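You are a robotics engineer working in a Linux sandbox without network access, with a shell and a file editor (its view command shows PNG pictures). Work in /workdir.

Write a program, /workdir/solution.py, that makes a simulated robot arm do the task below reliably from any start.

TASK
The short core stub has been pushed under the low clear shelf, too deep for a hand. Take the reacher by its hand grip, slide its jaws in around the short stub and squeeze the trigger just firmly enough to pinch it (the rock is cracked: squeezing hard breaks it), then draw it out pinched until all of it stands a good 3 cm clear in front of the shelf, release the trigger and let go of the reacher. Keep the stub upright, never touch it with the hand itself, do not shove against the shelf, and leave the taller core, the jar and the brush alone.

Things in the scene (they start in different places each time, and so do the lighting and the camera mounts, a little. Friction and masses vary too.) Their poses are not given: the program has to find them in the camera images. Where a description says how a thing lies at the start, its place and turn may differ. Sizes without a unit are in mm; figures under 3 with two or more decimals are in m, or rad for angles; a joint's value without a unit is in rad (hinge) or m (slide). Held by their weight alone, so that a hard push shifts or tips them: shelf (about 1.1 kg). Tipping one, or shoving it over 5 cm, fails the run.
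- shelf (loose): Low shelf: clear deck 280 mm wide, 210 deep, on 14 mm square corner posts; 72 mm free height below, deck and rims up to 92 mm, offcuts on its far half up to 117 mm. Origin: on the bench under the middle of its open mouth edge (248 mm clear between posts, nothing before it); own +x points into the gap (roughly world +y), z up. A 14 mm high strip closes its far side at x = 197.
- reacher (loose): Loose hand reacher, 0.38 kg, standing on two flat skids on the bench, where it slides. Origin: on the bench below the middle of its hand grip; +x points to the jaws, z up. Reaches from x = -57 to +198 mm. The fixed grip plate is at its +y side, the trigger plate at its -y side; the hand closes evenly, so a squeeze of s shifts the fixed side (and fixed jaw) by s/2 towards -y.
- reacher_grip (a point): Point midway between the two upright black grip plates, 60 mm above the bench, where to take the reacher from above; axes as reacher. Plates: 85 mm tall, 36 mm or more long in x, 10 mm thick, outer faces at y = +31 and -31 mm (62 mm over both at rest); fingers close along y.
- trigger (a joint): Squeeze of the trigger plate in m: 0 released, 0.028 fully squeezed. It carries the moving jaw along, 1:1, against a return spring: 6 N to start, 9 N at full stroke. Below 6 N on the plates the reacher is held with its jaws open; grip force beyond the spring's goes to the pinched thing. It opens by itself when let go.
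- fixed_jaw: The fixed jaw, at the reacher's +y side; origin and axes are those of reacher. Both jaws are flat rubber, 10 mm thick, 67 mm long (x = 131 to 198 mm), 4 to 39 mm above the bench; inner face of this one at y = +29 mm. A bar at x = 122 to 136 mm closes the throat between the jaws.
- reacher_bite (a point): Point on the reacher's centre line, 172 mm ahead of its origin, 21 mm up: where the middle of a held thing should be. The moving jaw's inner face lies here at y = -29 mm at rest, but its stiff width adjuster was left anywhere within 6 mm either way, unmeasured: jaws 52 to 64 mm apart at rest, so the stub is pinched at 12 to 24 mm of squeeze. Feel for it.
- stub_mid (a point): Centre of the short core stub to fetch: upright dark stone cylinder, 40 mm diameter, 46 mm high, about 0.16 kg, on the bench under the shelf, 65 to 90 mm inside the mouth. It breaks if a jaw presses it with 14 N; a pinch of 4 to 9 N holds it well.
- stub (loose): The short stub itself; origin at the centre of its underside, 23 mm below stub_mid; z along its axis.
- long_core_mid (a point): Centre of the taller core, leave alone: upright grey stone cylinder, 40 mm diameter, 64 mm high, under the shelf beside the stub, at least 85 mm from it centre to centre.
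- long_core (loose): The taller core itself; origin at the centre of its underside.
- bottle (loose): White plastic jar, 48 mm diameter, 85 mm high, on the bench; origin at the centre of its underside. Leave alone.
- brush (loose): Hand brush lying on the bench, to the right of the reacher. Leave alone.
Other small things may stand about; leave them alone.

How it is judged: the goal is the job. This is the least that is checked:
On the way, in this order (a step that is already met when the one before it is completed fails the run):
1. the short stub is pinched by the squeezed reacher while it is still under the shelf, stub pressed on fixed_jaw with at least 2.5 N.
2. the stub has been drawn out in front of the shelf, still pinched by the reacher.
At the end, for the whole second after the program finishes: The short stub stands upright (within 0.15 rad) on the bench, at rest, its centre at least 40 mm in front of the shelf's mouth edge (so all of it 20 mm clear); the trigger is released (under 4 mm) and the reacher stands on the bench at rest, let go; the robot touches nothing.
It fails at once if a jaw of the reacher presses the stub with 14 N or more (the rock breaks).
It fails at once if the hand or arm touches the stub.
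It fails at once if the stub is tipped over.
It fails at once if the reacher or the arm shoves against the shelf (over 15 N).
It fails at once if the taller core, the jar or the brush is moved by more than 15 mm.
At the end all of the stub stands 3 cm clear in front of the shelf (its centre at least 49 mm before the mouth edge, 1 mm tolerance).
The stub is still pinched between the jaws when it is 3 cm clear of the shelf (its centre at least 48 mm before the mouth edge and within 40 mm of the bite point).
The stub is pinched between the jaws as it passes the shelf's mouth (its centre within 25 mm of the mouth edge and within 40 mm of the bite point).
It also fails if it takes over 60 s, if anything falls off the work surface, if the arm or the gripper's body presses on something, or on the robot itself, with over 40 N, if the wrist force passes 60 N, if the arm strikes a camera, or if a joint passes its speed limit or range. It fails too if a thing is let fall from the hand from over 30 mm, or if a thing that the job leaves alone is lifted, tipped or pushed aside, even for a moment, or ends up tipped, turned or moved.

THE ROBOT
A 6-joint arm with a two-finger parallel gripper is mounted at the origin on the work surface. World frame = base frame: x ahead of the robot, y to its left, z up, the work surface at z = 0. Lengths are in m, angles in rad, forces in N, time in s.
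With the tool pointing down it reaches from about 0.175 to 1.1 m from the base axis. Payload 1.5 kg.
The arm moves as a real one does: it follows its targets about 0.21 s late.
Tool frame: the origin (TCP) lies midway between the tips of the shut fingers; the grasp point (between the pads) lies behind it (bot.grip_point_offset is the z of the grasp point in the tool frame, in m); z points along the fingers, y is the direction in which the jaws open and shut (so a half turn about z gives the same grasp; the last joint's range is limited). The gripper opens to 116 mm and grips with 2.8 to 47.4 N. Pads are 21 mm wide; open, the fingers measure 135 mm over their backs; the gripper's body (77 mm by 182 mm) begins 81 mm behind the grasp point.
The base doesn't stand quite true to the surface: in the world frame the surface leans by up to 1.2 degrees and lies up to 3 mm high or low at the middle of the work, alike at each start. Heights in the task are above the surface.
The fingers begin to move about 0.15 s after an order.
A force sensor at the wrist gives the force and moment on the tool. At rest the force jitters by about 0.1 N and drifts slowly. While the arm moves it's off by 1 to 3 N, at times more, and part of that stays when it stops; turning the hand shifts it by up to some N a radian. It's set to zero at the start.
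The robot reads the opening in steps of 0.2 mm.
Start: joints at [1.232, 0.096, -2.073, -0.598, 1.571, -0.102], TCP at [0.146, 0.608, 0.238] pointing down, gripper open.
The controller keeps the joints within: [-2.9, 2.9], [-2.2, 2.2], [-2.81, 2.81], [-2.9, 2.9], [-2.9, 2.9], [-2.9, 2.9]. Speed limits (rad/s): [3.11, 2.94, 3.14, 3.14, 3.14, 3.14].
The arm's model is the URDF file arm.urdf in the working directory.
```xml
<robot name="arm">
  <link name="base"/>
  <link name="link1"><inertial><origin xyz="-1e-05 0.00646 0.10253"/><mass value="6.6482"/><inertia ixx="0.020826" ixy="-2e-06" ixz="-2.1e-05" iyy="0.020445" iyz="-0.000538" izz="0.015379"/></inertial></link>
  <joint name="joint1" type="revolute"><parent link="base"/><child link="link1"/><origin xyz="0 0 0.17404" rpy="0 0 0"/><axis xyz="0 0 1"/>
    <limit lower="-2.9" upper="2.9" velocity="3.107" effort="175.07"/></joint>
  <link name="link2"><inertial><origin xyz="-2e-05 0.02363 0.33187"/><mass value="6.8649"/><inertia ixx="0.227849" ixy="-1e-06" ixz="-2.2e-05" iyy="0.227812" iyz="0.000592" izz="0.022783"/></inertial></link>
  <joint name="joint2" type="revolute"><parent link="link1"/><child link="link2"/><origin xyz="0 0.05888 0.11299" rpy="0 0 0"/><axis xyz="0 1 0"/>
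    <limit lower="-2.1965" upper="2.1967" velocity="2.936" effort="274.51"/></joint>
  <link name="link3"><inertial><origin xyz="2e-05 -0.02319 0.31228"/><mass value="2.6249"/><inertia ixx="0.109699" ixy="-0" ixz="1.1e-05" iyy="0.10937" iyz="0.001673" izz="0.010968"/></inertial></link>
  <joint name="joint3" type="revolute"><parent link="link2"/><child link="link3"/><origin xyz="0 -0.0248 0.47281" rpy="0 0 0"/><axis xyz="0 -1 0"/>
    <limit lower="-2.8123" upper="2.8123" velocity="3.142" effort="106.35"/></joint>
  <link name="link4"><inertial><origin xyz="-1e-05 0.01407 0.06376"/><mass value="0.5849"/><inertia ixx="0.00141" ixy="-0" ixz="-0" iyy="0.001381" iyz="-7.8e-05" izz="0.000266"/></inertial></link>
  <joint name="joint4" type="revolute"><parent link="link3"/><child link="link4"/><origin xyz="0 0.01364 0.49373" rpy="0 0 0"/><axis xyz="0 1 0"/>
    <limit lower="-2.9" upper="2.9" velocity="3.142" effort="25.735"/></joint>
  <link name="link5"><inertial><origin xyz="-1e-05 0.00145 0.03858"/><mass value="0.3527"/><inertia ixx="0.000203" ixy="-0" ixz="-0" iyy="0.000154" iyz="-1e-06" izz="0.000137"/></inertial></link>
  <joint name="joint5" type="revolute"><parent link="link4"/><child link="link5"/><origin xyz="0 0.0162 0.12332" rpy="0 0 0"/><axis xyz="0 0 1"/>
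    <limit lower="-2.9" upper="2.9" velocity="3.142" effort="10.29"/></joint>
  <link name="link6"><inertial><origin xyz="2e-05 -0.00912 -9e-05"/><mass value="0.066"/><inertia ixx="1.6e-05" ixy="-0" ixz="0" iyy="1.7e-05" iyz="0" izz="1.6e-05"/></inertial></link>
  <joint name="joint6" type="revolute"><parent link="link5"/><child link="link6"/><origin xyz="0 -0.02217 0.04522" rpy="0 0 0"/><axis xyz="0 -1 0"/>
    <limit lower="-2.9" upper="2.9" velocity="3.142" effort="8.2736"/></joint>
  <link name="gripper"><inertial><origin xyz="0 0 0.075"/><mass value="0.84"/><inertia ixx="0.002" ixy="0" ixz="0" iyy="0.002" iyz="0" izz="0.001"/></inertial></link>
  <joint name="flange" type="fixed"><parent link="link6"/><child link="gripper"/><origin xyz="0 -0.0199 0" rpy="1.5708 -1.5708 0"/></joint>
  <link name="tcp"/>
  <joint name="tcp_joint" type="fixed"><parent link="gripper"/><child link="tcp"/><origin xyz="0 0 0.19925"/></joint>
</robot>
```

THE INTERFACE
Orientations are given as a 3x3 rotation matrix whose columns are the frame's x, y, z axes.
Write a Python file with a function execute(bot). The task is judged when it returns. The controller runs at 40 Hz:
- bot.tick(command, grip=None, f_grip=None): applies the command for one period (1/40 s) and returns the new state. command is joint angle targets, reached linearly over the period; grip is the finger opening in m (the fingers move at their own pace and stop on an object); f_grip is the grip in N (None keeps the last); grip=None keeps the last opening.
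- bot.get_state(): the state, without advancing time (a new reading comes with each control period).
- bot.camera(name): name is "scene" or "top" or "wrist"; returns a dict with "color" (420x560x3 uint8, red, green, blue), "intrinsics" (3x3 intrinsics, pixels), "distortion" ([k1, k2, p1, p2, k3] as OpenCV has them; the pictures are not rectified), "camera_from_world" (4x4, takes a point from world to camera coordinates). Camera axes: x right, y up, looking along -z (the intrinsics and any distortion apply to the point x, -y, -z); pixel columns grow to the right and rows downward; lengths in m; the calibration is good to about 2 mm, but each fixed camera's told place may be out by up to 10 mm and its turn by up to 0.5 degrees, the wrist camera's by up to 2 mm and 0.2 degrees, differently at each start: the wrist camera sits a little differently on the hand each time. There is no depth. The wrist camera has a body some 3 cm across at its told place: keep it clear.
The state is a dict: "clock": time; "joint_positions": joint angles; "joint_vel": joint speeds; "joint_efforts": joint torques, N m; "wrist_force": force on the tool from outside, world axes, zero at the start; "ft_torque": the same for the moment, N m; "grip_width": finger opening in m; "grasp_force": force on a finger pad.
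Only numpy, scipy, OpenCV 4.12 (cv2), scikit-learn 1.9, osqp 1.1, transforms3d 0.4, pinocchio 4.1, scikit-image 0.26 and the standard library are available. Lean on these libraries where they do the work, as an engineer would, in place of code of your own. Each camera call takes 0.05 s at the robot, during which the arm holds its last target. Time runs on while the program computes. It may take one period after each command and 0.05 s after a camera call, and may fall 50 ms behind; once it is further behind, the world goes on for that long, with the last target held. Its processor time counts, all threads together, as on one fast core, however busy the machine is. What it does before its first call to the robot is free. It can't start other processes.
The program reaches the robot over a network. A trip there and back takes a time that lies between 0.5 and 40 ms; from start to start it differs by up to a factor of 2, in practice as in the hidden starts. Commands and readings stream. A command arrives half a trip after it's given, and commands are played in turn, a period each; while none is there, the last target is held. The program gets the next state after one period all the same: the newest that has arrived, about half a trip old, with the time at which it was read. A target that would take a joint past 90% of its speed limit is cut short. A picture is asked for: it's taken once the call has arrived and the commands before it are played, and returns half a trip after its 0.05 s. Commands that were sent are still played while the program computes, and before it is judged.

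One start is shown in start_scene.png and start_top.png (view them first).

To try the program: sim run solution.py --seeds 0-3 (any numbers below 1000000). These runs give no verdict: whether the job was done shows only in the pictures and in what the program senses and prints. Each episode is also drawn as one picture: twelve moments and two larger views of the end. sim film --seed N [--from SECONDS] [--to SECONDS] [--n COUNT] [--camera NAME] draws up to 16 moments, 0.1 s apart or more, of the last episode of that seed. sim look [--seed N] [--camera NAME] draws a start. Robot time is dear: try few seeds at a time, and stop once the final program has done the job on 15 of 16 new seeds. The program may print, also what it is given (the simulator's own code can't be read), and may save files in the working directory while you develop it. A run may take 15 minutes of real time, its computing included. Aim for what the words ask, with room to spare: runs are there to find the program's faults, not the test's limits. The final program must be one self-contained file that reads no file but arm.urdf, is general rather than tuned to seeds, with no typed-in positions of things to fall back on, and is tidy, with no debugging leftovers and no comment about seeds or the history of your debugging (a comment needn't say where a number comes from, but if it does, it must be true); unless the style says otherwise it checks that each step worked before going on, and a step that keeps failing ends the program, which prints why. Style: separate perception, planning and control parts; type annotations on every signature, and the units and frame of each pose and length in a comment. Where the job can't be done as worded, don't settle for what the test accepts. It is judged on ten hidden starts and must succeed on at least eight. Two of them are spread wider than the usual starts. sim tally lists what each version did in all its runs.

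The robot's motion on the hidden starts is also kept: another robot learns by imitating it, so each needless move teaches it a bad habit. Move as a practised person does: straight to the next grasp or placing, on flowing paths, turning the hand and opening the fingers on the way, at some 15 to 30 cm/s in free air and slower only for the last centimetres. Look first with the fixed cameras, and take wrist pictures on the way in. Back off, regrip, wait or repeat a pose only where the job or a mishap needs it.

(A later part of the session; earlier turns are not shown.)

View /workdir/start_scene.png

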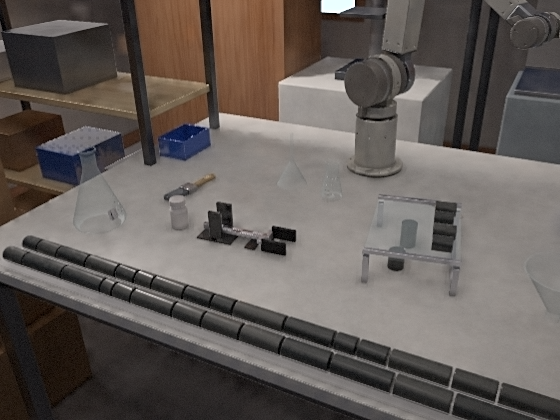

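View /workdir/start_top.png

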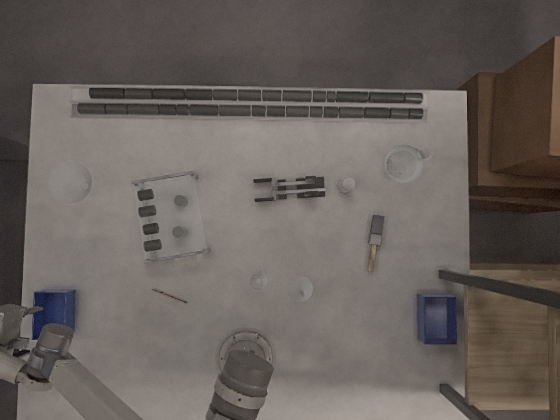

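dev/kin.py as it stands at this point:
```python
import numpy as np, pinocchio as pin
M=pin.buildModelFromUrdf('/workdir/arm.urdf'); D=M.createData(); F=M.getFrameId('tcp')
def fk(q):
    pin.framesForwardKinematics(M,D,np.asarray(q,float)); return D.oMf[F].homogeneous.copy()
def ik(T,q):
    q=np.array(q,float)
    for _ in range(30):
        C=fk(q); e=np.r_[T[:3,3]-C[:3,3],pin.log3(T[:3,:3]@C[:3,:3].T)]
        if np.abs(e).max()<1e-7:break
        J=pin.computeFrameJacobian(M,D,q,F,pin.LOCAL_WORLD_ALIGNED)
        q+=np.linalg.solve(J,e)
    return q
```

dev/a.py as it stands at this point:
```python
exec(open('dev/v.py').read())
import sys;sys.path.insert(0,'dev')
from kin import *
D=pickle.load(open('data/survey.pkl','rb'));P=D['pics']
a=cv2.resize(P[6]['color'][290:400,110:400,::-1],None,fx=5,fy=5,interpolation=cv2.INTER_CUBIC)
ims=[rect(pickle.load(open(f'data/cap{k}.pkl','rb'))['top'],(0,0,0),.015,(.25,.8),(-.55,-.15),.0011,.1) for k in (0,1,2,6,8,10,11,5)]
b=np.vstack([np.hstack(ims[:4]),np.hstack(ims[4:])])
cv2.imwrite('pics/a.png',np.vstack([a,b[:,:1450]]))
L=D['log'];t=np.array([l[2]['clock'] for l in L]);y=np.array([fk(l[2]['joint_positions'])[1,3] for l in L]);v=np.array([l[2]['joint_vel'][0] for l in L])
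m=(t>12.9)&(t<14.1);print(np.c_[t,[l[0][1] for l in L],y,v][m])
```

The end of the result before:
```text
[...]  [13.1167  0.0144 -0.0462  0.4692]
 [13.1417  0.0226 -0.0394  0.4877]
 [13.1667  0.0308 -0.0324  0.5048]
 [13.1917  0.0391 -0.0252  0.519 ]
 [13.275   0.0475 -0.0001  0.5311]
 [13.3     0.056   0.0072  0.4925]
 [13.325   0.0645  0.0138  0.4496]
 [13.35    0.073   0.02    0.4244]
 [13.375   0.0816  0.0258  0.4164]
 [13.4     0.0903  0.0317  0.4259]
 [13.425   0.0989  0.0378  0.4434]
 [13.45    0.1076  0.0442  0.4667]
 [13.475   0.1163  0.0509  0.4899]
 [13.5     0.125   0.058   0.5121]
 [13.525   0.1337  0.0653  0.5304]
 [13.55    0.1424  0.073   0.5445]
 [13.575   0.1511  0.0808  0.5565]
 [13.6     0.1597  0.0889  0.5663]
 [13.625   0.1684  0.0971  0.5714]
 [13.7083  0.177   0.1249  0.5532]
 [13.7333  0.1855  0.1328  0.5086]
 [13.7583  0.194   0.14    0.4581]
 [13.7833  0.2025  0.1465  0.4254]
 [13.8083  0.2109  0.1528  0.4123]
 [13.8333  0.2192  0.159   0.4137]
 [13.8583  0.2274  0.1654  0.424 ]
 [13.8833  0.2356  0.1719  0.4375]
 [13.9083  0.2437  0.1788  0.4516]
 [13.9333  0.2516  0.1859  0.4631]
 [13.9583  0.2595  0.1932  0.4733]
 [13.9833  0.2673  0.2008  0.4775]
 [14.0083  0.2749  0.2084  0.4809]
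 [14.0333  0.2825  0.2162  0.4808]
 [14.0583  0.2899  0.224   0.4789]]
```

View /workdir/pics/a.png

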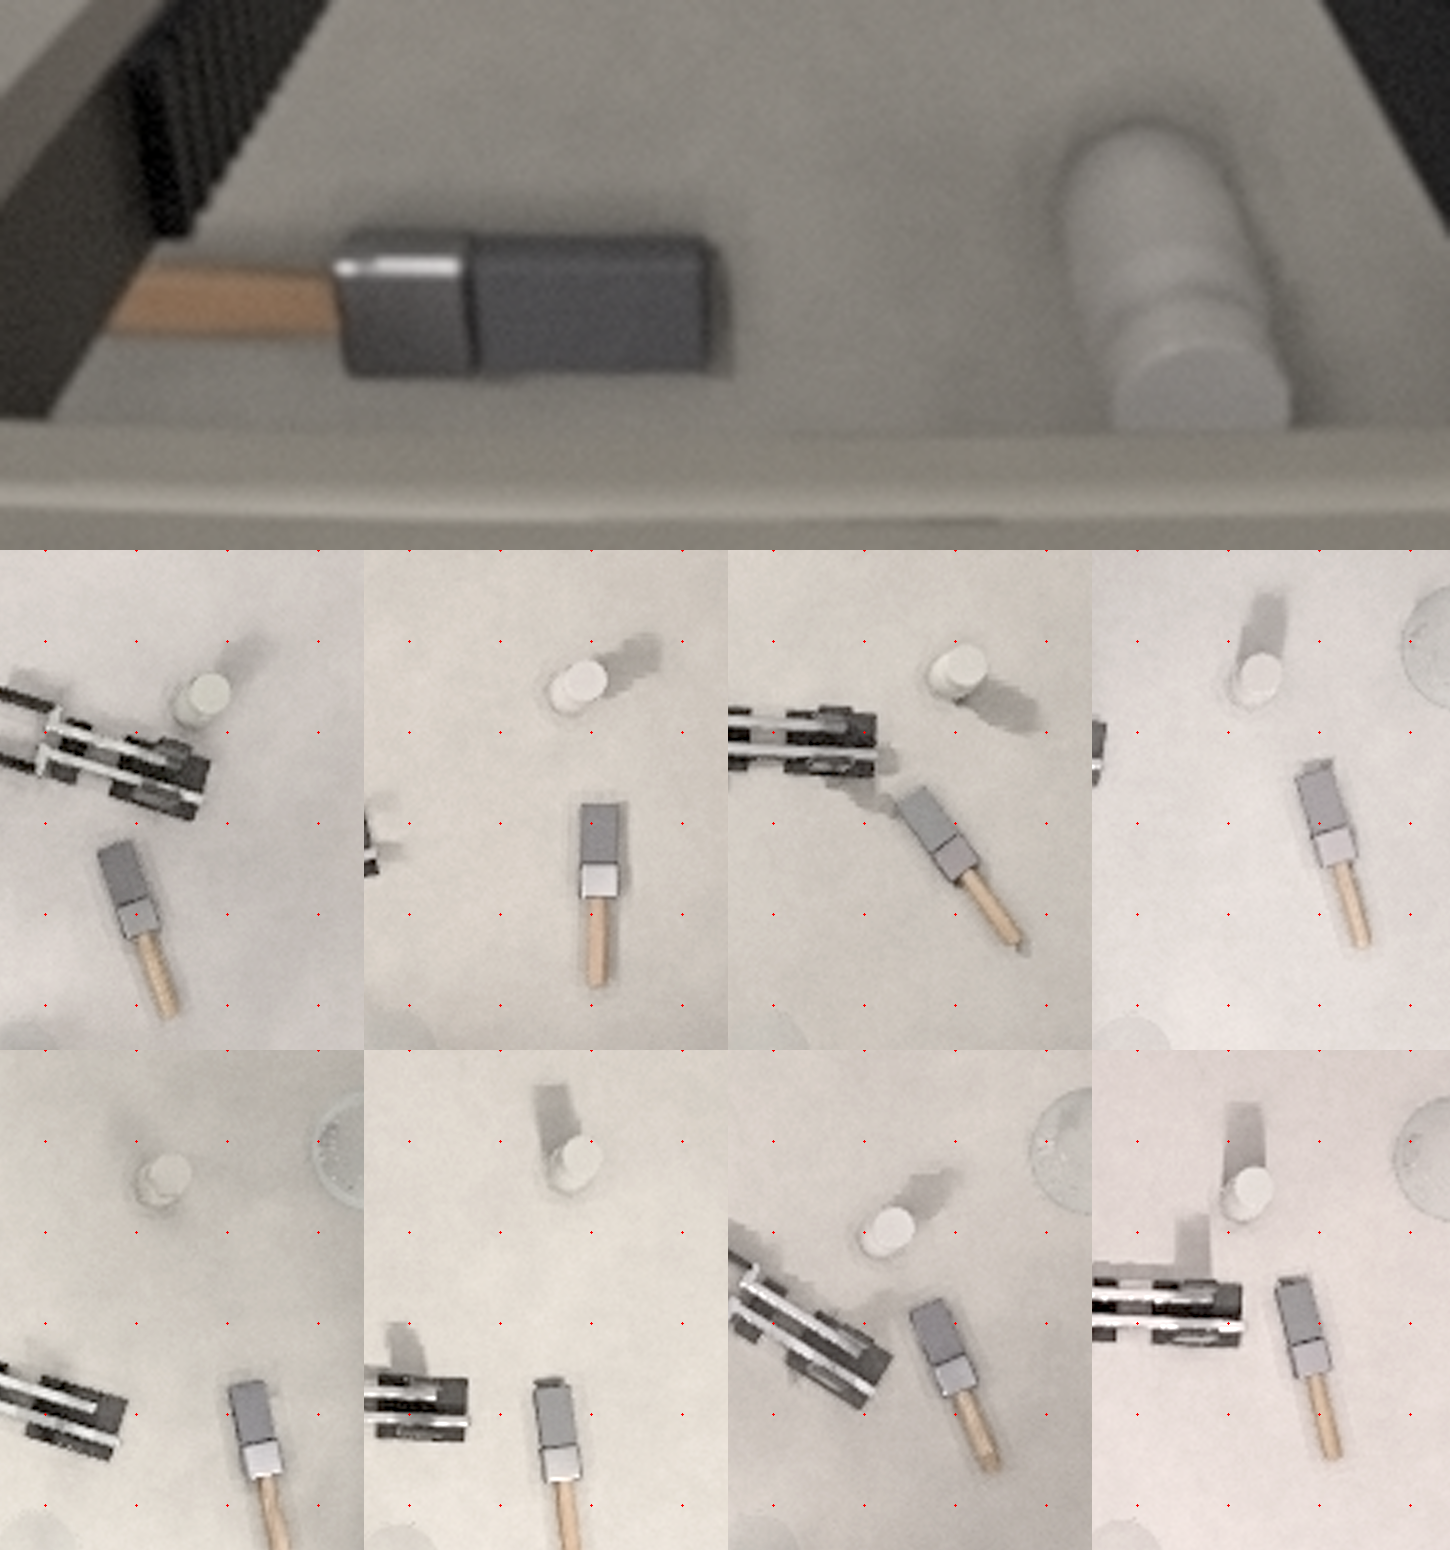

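```bash
cd /workdir; cat > dev/p1.py <<'E'
"""Fetch the short core stub from under the low shelf with the hand reacher.

Units are m, rad, s and N. Unless a comment says otherwise, positions are in the BENCH FRAME: the
world frame tilted and raised so that the bench is its plane z = 0. A "planar pose" is the array
(x, y, yaw) of a thing's own frame on the bench; a "hand pose" is (x, y, z, yaw) of the TCP, the
fingers pointing down and yaw being the heading of the tool's x axis (the wrist camera's side).
"""
from __future__ import annotations

from collections.abc import Callable, Generator, Sequence
from dataclasses import dataclass, field
from itertools import product
from pathlib import Path
from typing import Any

import cv2
import numpy as np
import pinocchio as pin
from scipy.interpolate import BSpline
from scipy.ndimage import gaussian_filter1d
from scipy.optimize import least_squares
from scipy.spatial.transform import Rotation

cv2.setNumThreads(1)

Array = np.ndarray


class StepFailed(Exception):
    """A step did not work; the message says why."""


# ======================================================================================
# Geometry
# ======================================================================================

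# The robot's lean against the bench, alike at each start, from touching the bench with the shut
# fingers: world z = BENCH_HEIGHT + BENCH_SLOPE . (x, y), in m.
BENCH_HEIGHT = 0.0019
BENCH_SLOPE = (-0.0007, 0.0160)
WORLD_FROM_BENCH = np.eye(4)
WORLD_FROM_BENCH[:3, :3] = Rotation.from_rotvec([BENCH_SLOPE[1], -BENCH_SLOPE[0], 0.0]).as_matrix()
WORLD_FROM_BENCH[2, 3] = BENCH_HEIGHT

# Sizes from the task's description, m.
CORE_RADIUS = 0.020
STUB_HEIGHT = 0.046
TALL_HEIGHT = 0.064
JAR_RADIUS = 0.024
JAR_HEIGHT = 0.085
GRIP_HEIGHT = 0.060  # where the grasp point takes the plates
PLATES_WIDTH = 0.062  # over both grip plates, trigger released
BITE_X = 0.172  # reacher frame
JAW_TIP_X = 0.198  # reacher frame
JAW_FACE_Y = 0.029  # reacher frame: the fixed jaw's inner face, and nominally minus the moving one's


def place(pose: Array, points: Array) -> Array:
    """Points (..., 2 or 3; m) of the frame with the given planar pose, in that pose's parent frame."""
    c, s = np.cos(pose[2]), np.sin(pose[2])
    out = np.array(points, float)
    x, y = out[..., 0].copy(), out[..., 1].copy()
    out[..., 0] = pose[0] + c * x - s * y
    out[..., 1] = pose[1] + s * x + c * y
    return out


def compose(a: Array, b: Array) -> Array:
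    """Planar pose b, given in frame a, in a's parent frame."""
    return np.append(place(a, b[:2]), a[2] + b[2])


def invert(pose: Array) -> Array:
    """Planar pose of the parent frame in the frame with the given planar pose."""
    return np.append(place(np.array([0.0, 0.0, -pose[2]]), -pose[:2]), -pose[2])


def box(x0: float, x1: float, y0: float, y1: float, z0: float, z1: float) -> Array:
    """Corners (8, 3; m) of a box whose bounds are given in mm."""
    return np.array(list(product((x0, x1), (y0, y1), (z0, z1)))) / 1000


def circle(radius: float, height: float, count: int = 24) -> Array:
    """Points (count, 3; m) of a level circle about the z axis."""
    angle = np.arange(count) * 2 * np.pi / count
    return np.column_stack([radius * np.cos(angle), radius * np.sin(angle), np.full(count, height)])


def offcut(x0: float, x1: float, y: float) -> Array:
    """Points (m, shelf frame) on the end faces of an offcut lying along x; arguments in mm."""
    rim = circle(OFFCUT_RADIUS, 0.0, 16)
    return np.vstack([np.column_stack([np.full(16, x / 1000), rim[:, 0] + y / 1000, rim[:, 1] + OFFCUT_Z])
                      for x in (x0, x1)])


@dataclass
class Shape:
    """A thing as convex parts, each a point set (n, 3; m) in the thing's own frame."""
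    dark: list[Array]  # parts whose outline is fitted
    bright: list[Array] = field(default_factory=list)  # parts that only hide outlines


def reacher_shape(adjuster: float = 0.0) -> Shape:
    """The released reacher; adjuster (m) is the moving jaw's offset towards +y."""
    return Shape(
        dark=[box(131, 198, 29, 39, 4, 39),  # fixed jaw
              box(131, 198, -39, -29, 4, 39) + [0.0, adjuster, 0.0],  # moving jaw
              box(*RD[0:2], 21, 31, 4, 85),  # fixed plate
              box(*RD[2:4], -31, -21, 4, 85),  # trigger plate
              box(*RD[4:8], 0, 4),  # rear skid
              box(*RD[8:12], 0, 4)],  # front skid
        bright=[box(-57, 136, 4, 17, 10, 42), box(-20, 136, -22, -9, 10, 42),  # rods
                box(120, 137, -40, 36, 8, 42)])  # throat bar


RD=[-21,21,-18,18,-50,52,-35,35,90,118,-35,35]
OFFCUT_RADIUS = 0.018
OFFCUT_Z = 0.099
SHELF = Shape(dark=[offcut(143, 197, 89), offcut(143, 191, 31), offcut(143, 197, -31), offcut(143, 191, -89)])


# ======================================================================================
# Perception
# ======================================================================================

class View:
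    """One picture with its camera model, in the bench frame."""

    def __init__(self, shot: dict[str, Any]) -> None:
        self.color: Array = shot["color"]
        self.gray = cv2.GaussianBlur(self.color.astype(np.float32) @ np.full(3, 1 / 3, np.float32), (0, 0), 0.7)
        self.matrix = np.asarray(shot["intrinsics"], float)
        self.radial = np.asarray(shot["distortion"], float)[[0, 1, 4]]
        self.tangential = np.asarray(shot["distortion"], float)[[2, 3]]
        # Bench frame to OpenCV camera frame (x right, y down, z ahead).
        self.from_bench = np.diag([1.0, -1.0, -1.0, 1.0]) @ shot["camera_from_world"] @ WORLD_FROM_BENCH
        self.centre = np.linalg.inv(self.from_bench)[:3, 3]  # m
        self.shift = np.zeros(2)  # px, added to every projection to make up for the mount's error
        self.usable = np.zeros(self.gray.shape, np.float32)  # 1 where the picture shows the scene
        self.usable[3:-3, 3:-3] = 1

    def project(self, points: Array) -> Array:
        """Pixels (..., 2) of points (..., 3; m)."""
        p = points @ self.from_bench[:3, :3].T + self.from_bench[:3, 3]
        x, y = p[..., 0] / p[..., 2], p[..., 1] / p[..., 2]
        r2 = np.minimum(x * x + y * y, 2.0)  # the lens model folds back far outside the picture
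        gain = 1 + r2 * (self.radial[0] + r2 * (self.radial[1] + r2 * self.radial[2]))
        p1, p2 = self.tangential
        u = x * gain + 2 * p1 * x * y + p2 * (r2 + 2 * x * x)
        v = y * gain + 2 * p2 * x * y + p1 * (r2 + 2 * y * y)
        return np.stack([u * self.matrix[0, 0], v * self.matrix[1, 1]], -1) + self.matrix[:2, 2] + self.shift

    def hide_hand(self, bench_from_tool: Array, opening: float) -> None:
        """Mark the gripper as unusable; it has the given 4x4 pose and finger opening (m)."""
        inner = 500 * opening
        parts = [box(-40, 40, -95, 95, -120, -88)]  # tool frame
        for side in (-1, 1):
            parts.append(box(-13, 13, side * (inner - 2), side * (inner + 13), -90, 3))
            parts.append(box(-20, 20, side * (inner - 2), side * 95, -90, -75))
        for part in parts:
            fill_hull(self.usable, self.project(part @ bench_from_tool[:3, :3].T + bench_from_tool[:3, 3]), 0)


def fill_hull(image: Array, pixels: Array, value: float) -> None:
    """Paint the convex hull of pixels (n, 2) into the image."""
    cv2.fillConvexPoly(image, cv2.convexHull(np.round(pixels * 16).astype(np.int32)), value, shift=4)


def sample(image: Array, pixels: Array) -> Array:
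    """The image, interpolated at pixels (rows, columns, 2); zero outside it."""
    return cv2.remap(image, pixels.astype(np.float32), None, cv2.INTER_LINEAR)


def plan_grid(bounds: Sequence[float], cell: float, height: float) -> Array:
    """Level grid of points (nx, ny, 3; m) over bounds (x0, x1, y0, y1; m)."""
    x, y = np.meshgrid(np.arange(bounds[0], bounds[1], cell), np.arange(bounds[2], bounds[3], cell), indexing="ij")
    return np.stack([x, y, np.full_like(x, height)], -1)


def darkness(view: View, pixels: Array, cell: float) -> Array:
    """Plan view (cell size in m) that is 0 on the bench and towards 1 on small dark things."""
    usable = sample(view.usable, pixels) > 0.99
    gray = sample(view.gray, pixels) * usable
    size = int(0.1 / cell) | 1
    bench = cv2.morphologyEx(cv2.medianBlur(gray, 5), cv2.MORPH_CLOSE, np.ones((size, size), np.uint8))
    return np.clip(0.8 - gray / (bench + 1), 0, 0.4) * usable / 0.4


def search_shape(view: View, shape: Shape, centre: Array, reach: Sequence[float], yaws: Array,
                 cell: float) -> tuple[Array, float]:
    """Best planar pose of a dark shape and its correlation, by template matching in plan view.

    The shape's origin is sought within reach (x, y; m) of centre (x, y; m), at each of the yaws.
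    """
    points = np.vstack(shape.dark)
    height = float(points[:, 2].mean())
    eye = view.centre

    def on_plane(part: Array, yaw: float) -> Array:
        ray = place(np.array([*centre, yaw]), part) - eye
        return eye[:2] + ray[:, :2] * (height - eye[2]) / ray[:, 2:]

    swept = np.vstack([on_plane(points, yaw) for yaw in yaws])
    low, high = swept.min(0) - 0.025 - reach, swept.max(0) + 0.025 + reach
    grid = plan_grid((low[0], high[0], low[1], high[1]), cell, height)
    dark = darkness(view, view.project(grid), cell)
    best_pose, best_score = np.zeros(3), -1.0
    for yaw in yaws:
        outline = on_plane(points, yaw)
        corner = outline.min(0) - 0.02
        template = np.zeros(((outline.max(0) + 0.02 - corner) / cell).astype(int), np.float32)
        for parts, value in ((shape.dark, 1), (shape.bright, 0)):
            for part in parts:
                fill_hull(template, ((on_plane(part, yaw) - corner) / cell)[:, ::-1], value)
        _, score, _, at = cv2.minMaxLoc(cv2.matchTemplate(dark, cv2.GaussianBlur(template, (0, 0), 1.0),
                                                          cv2.TM_CCOEFF_NORMED))
        if score > best_score:
            best_pose, best_score = np.append(centre + grid[at[1], at[0], :2] - corner, yaw), score
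    return best_pose, best_score


@dataclass
class Edges:
    """Outline points of a shape, matched to edges of one picture."""
    blend: Array  # (n, vertices): each point as a mix of the shape's dark vertices
    normal: Array  # (n, 2) outward, in the picture
    target: Array  # (n, 2) px, where the edge was found
    sought: int  # how many outline points were looked for


def match_edges(view: View, shape: Shape, pose: Array, reach: float, signed: bool) -> Edges:
    """Look up to reach px across the shape's outline for edges (dark inside only, if signed)."""
    parts = [view.project(place(pose, part)) for part in shape.dark]
    covered, hidden = np.zeros_like(view.gray), 1 - view.usable
    for part in shape.bright:
        fill_hull(hidden, view.project(place(pose, part)), 1)
    first, second, base = [], [], 0
    for pixels in parts:
        fill_hull(covered, pixels, 1)
        hull = cv2.convexHull(pixels.astype(np.float32), returnPoints=False).ravel() + base
        first.append(hull)
        second.append(np.roll(hull, -1))
        base += len(pixels)
    pixels, first, second = np.vstack(parts), np.concatenate(first), np.concatenate(second)
    along = pixels[second] - pixels[first]
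    length = np.linalg.norm(along, axis=1) + 1e-9
    counts = np.clip(np.round(length / 3.5), 0, 40).astype(int) + (length <= 1.75) * (length > 0.7)
    side = np.repeat(np.arange(len(first)), counts)
    share = np.concatenate([(np.arange(n) + 0.5) / n for n in counts if n])
    blend = np.zeros((len(side), len(pixels)))
    blend[np.arange(len(side)), first[side]] = 1 - share
    blend[np.arange(len(side)), second[side]] = share
    normal = (along / length[:, None])[side] @ np.array([[0.0, -1.0], [1.0, 0.0]])
    start = blend @ pixels

    steps = np.arange(-reach - 1, reach + 1.01, 0.5)
    rays = start[:, None] + steps[:, None] * normal[:, None]
    near = start[:, None] + np.array([-1.5, 0.0, 2.0, 3.0])[:, None] * normal[:, None]
    visible = ((sample(view.usable, rays).min(1) > 0.99) & (sample(hidden, near).max(1) < 0.5)
               & (sample(covered, near[:, 2:]).max(1) < 0.5))
    profile = sample(view.gray, rays)
    slope = profile[:, 2:] - profile[:, :-2]  # grey levels per px
    slope = slope if signed else np.abs(slope)
    peak = np.argmax(slope[:, 1:-1] * np.exp(-0.3 * (steps[2:-2] / reach) ** 2), 1) + 1
    before, top, after = (slope[np.arange(len(side)), peak + k] for k in (-1, 0, 1))
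    found = visible & (top > 1.5) & (top >= before) & (top >= after)
    offset = steps[1:-1][peak] + 0.25 * (after - before) / np.maximum(2 * top - before - after, 1e-6)
    return Edges(blend[found], normal[found], (start + offset[:, None] * normal)[found], int(visible.sum()))


@dataclass
class Fit:
    values: Array  # the fitted parameters
    support: float  # share of the visible outline that lies within a pixel of an edge


Model = Callable[[Array], tuple[Shape, Array]]  # parameters -> (shape, planar pose)


def fit_outline(views: Sequence[View], model: Model, guess: Array, reaches: Sequence[float],
                signed: bool = True) -> Generator[None, None, Fit]:
    """Fit a model's outline to the views, one round for each search reach (px); yields between rounds."""
    values, support = np.array(guess, float), 0.0
    for reach in reaches:
        matches = [match_edges(view, *model(values), reach, signed) for view in views]
        if sum(len(m.target) for m in matches) < 12:
            return Fit(values, 0.0)

        def misses(trial: Array) -> Array:
            shape, pose = model(trial)
            vertices = place(pose, np.vstack(shape.dark))
            return np.concatenate([((m.blend @ view.project(vertices) - m.target) * m.normal).sum(1)
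                                   for view, m in zip(views, matches)])

        # The outline is linear in the parameters over the few pixels of one round.
        miss = misses(values)
        jacobian = np.column_stack([(misses(values + 1e-5 * unit) - miss) / 1e-5 for unit in np.eye(len(values))])
        jacobian = np.vstack([jacobian, 30 * np.eye(len(values))])  # holds what the views do not show
        padded = np.append(miss, np.zeros(len(values)))
        step = least_squares(lambda d: padded + jacobian @ d, np.zeros(len(values)), lambda d: jacobian.copy(),
                             loss="cauchy", f_scale=reach / 4, x_scale="jac", max_nfev=10)
        values = values + step.x
        support = float((np.abs(step.fun[:len(miss)]) < 1).sum() / sum(m.sought for m in matches))
        yield
    return Fit(values, support)

def finish(job: Generator[None, None, Any]) -> Any:
    """Run a sliced computation to its end in one go."""
    while True:
        try:
            next(job)
        except StopIteration as done:
            return done.value
E
cat > dev/dims.py <<'E'
exec(open('dev/p1.py').read().replace('from __future__ import annotations',''))
import pickle,time,sys
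sys.path.insert(0,'dev');from kin import fk
np.set_printoptions(precision=4,suppress=True,linewidth=160)
P=pickle.load(open('data/survey.pkl','rb'))['pics']
X=np.linalg.inv(fk(P[0]['before']['joint_positions']))@np.linalg.inv(P[0]['camera_from_world'])
V=[]
for p in P:
    v=View(p);v.hide_hand(np.linalg.inv(WORLD_FROM_BENCH)@np.linalg.inv(p['camera_from_world'])@np.linalg.inv(X),.116);V.append(v)
def draw(v,shape,pose,s=3):
    im=cv2.resize((v.color[...,::-1]*(.5+.5*v.usable[...,None])).astype('u1'),None,fx=s,fy=s,interpolation=cv2.INTER_CUBIC)
    for parts,c in((shape.dark,(0,0,255)),(shape.bright,(255,200,0))):
        for p in parts: cv2.polylines(im,[cv2.convexHull(((v.project(place(pose,p))+.5)*s-.5).round().astype('i4'))],True,c)
    e=match_edges(v,shape,pose,2,True)
    for t in e.target: cv2.circle(im,tuple(((t+.5)*s-.5).round().astype(int)),1,(0,255,0),-1)
    return im
vs=[V[i] for i in (3,4,5,6,7,8)]
t=time.time();g,sc=search_shape(V[3],reacher_shape(),np.array([.465,-.1]),(.03,.03),1.8+np.arange(-3,4)*.03,.002);print(g,sc,time.time()-t)
def m(p):
    global RD
    RD=p[4:16]*1000
    sh=reacher_shape(p[3]);sh.dark=[d+[0,0,p[16]] for d in sh.dark];return sh,p[:3]
f=finish(fit_outline(vs,m,np.r_[g,0,np.array(RD)/1000,0],[5,5,4,4,3,3,2,2]));print(f)
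a=np.hstack([draw(v,*m(f.values))[0:1150,x:x+500] for v,x in ((V[3],500),(V[4],500),(V[5],200),(V[7],250))])
cv2.imwrite('pics/a.png',a)
vs=[V[i] for i in (0,1,10,11)]
g,sc=search_shape(V[1],SHELF,np.array([.61,.16]),(.03,.03),1.38+np.arange(-3,4)*.03,.002);print(g,sc)
def m(p):
    global OFFCUT_RADIUS,OFFCUT_Z
    OFFCUT_RADIUS,OFFCUT_Z=p[3:5]
    q=p[5:]*1000
    return Shape([offcut(143,q[0],q[1]),offcut(q[2],q[3],q[4]),offcut(q[5],q[6],q[7]),offcut(143,q[8],-q[1])]),p[:3]
f=finish(fit_outline(vs,m,np.r_[g,.018,.099,np.array([197,89,143,191,31,143,197,-31,191])/1000],[5,4,3,3,2,2]));print(f)
exec(open('dev/v.py').read())
cv2.imwrite('pics/b.png',np.vstack([np.hstack([rect(P[i],f.values[:3],z,(-.03,.23),(-.16,.16),.0004) for i in (1,2)]) for z in (.092,.076)]))
E
python3 dev/dims.py
```

View /workdir/pics/a.png

View /workdir/pics/b.png

```text
[ 0.4608 -0.1138  1.8   ] 0.4507676959037781 0.05306053161621094
Fit(values=array([ 0.4611, -0.1116,  1.8113,  0.0009, -0.0191,  0.0216, -0.003 ,  0.0327, -0.054 ,  0.0453, -0.0338,  0.0371,  0.0847,  0.1139, -0.0342,  0.0368, -0.0015]), support=0.6053593179049939)
[0.6005 0.1544 1.38  ] 0.8011391758918762
Fit(values=array([ 0.5997,  0.1585,  1.3753,  0.0173,  0.098 ,  0.1925,  0.0851,  0.1428,  0.1866,  0.0299,  0.1428,  0.1927, -0.0301,  0.1867]), support=0.8266666666666667)
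```

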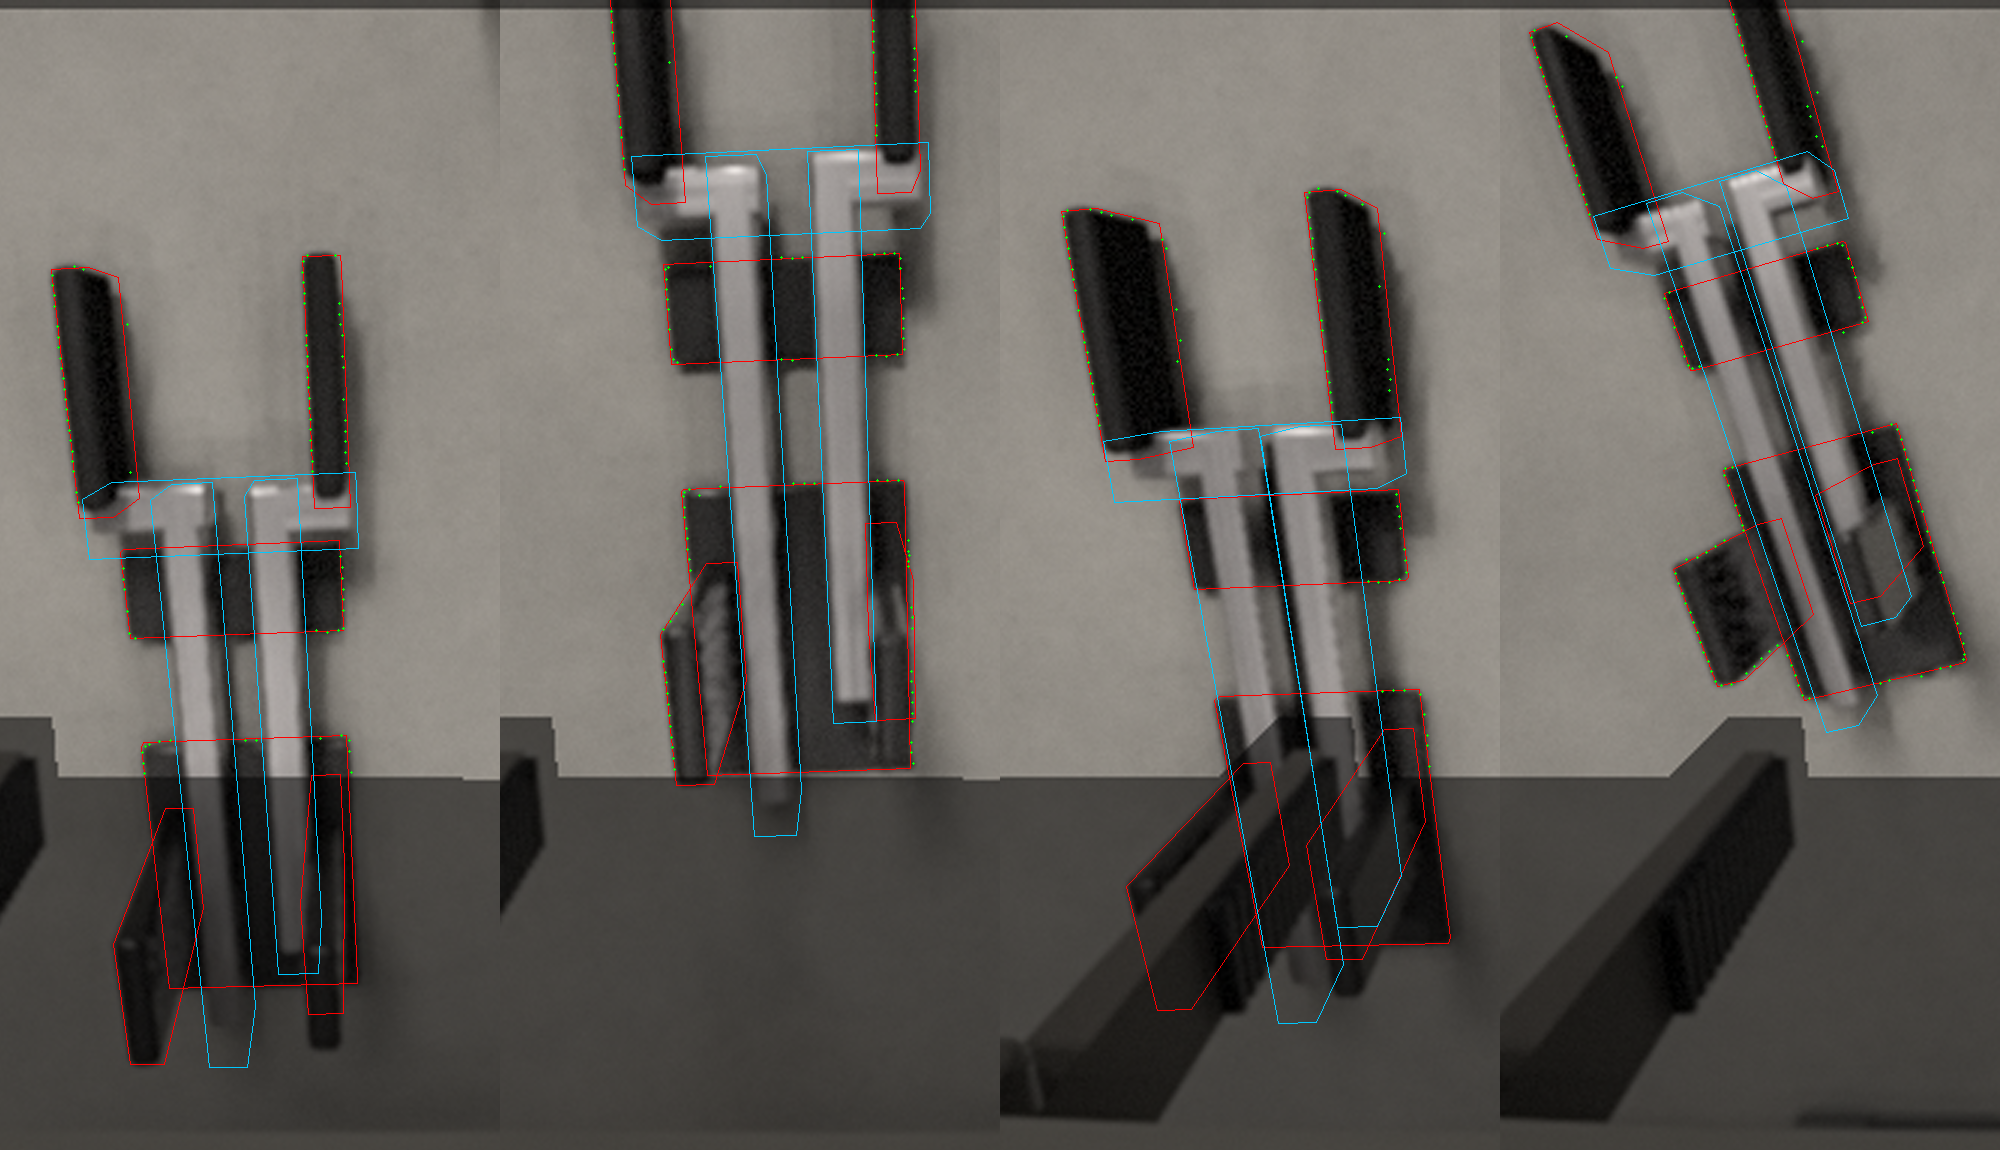

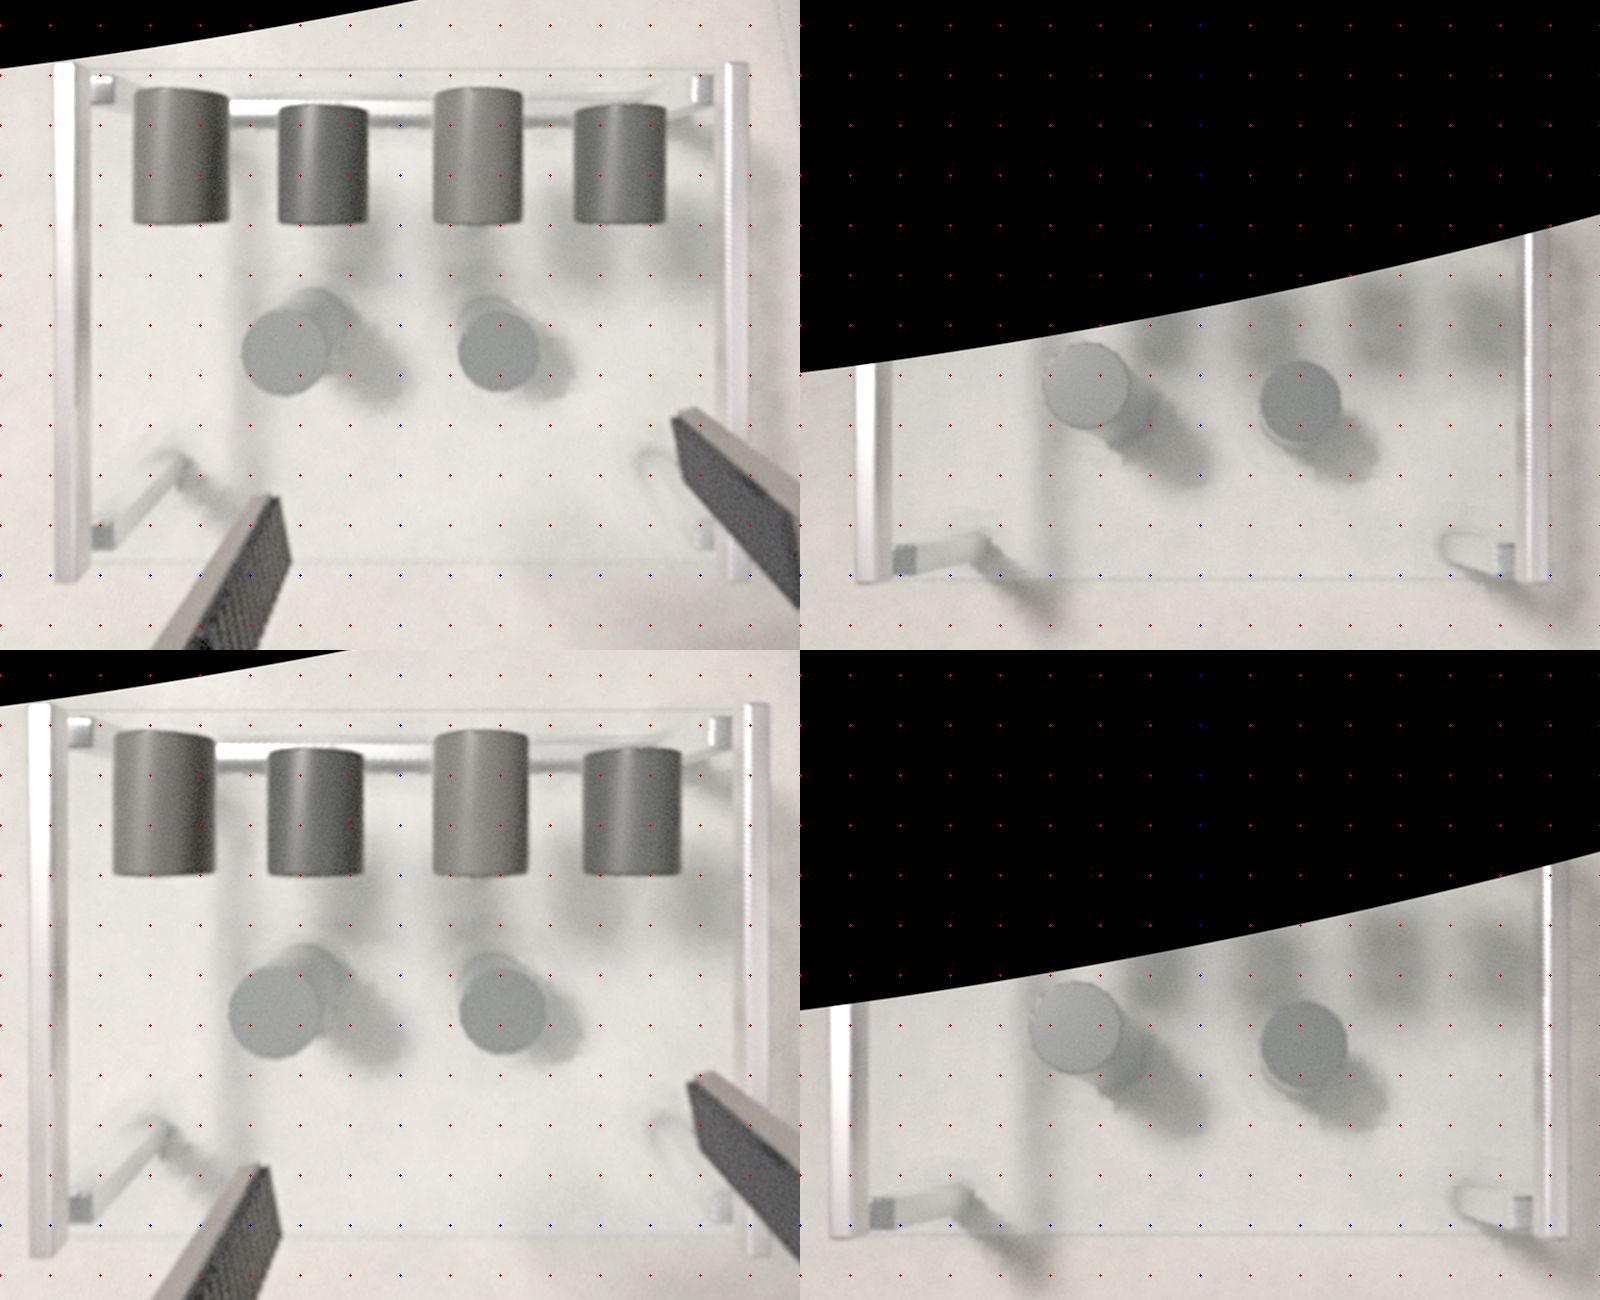

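```bash
cd /workdir; python3 - <<'E'
s=open('dev/p1.py').read()
a=s.index('        parts = [box(-40, 40, -95');b=s.index('def fill_hull')
s=s[:a]+'''        self.usable[HAND_ROW:] = 0
        for side in (-1, 1):
            finger = box(-12, 12, side * (inner - 1.5), side * (inner + 12), -100, 2)  # tool frame
            fill_hull(self.usable, self.project(finger @ bench_from_tool[:3, :3].T + bench_from_tool[:3, 3]), 0)


'''+s[b:]
s=s.replace('class View:','HAND_ROW = 336  # px: the gripper\'s body fills the wrist picture below this row\n\n\nclass View:')
open('dev/p1.py','w').write(s)
s=open('dev/dims.py').read()
a=s.index('def m(p)');b=s.index("vs=[V[i] for i in (0,1,10")
s=s[:a]+'''def m(p):
    q=p[3:]*1000
    sh=reacher_shape()
    sh.dark=[box(131,q[0],q[1],q[2],q[3],q[4]),box(131,q[0],q[5],q[5]+q[2]-q[1],q[3],q[4]),box(-q[6],q[6],21,31,4,85),box(-q[7],q[7],-31,-21,4,85),box(q[8],q[9],q[10],q[11],0,4),box(q[12],q[13],q[10],q[11],0,4)]
    sh.dark=[d+[0,0,p[-1]] for d in sh.dark];return sh,p[:3]
f=finish(fit_outline(vs,m,np.r_[.4611,-.1116,1.8113,np.array([198,29,39,7,39,-38,20,18,-55,45,-35,35,84,113,-2])/1000],[4,4,3,3,3,2,2,2]));print(f.values[:3],f.values[3:]*1000,f.support)
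a=np.hstack([draw(v,*m(f.values))[0:1150,x:x+500] for v,x in ((V[3],500),(V[4],500),(V[5],200),(V[7],250))])
cv2.imwrite('pics/a.png',a)
'''
open('dev/dims2.py','w').write(s)
E
python3 dev/dims2.py
```

View /workdir/pics/a.png

```text
[ 0.4608 -0.1138  1.8   ] 0.7334420680999756 0.046909332275390625
[ 0.4613 -0.1097  1.8106] [196.0748  31.0134  39.9745   7.925   36.7735 -36.3583  20.223   17.8648 -55.0207  43.8786 -33.6079  37.1507  83.0287 111.8192   0.3712] 0.7889237199582028
```

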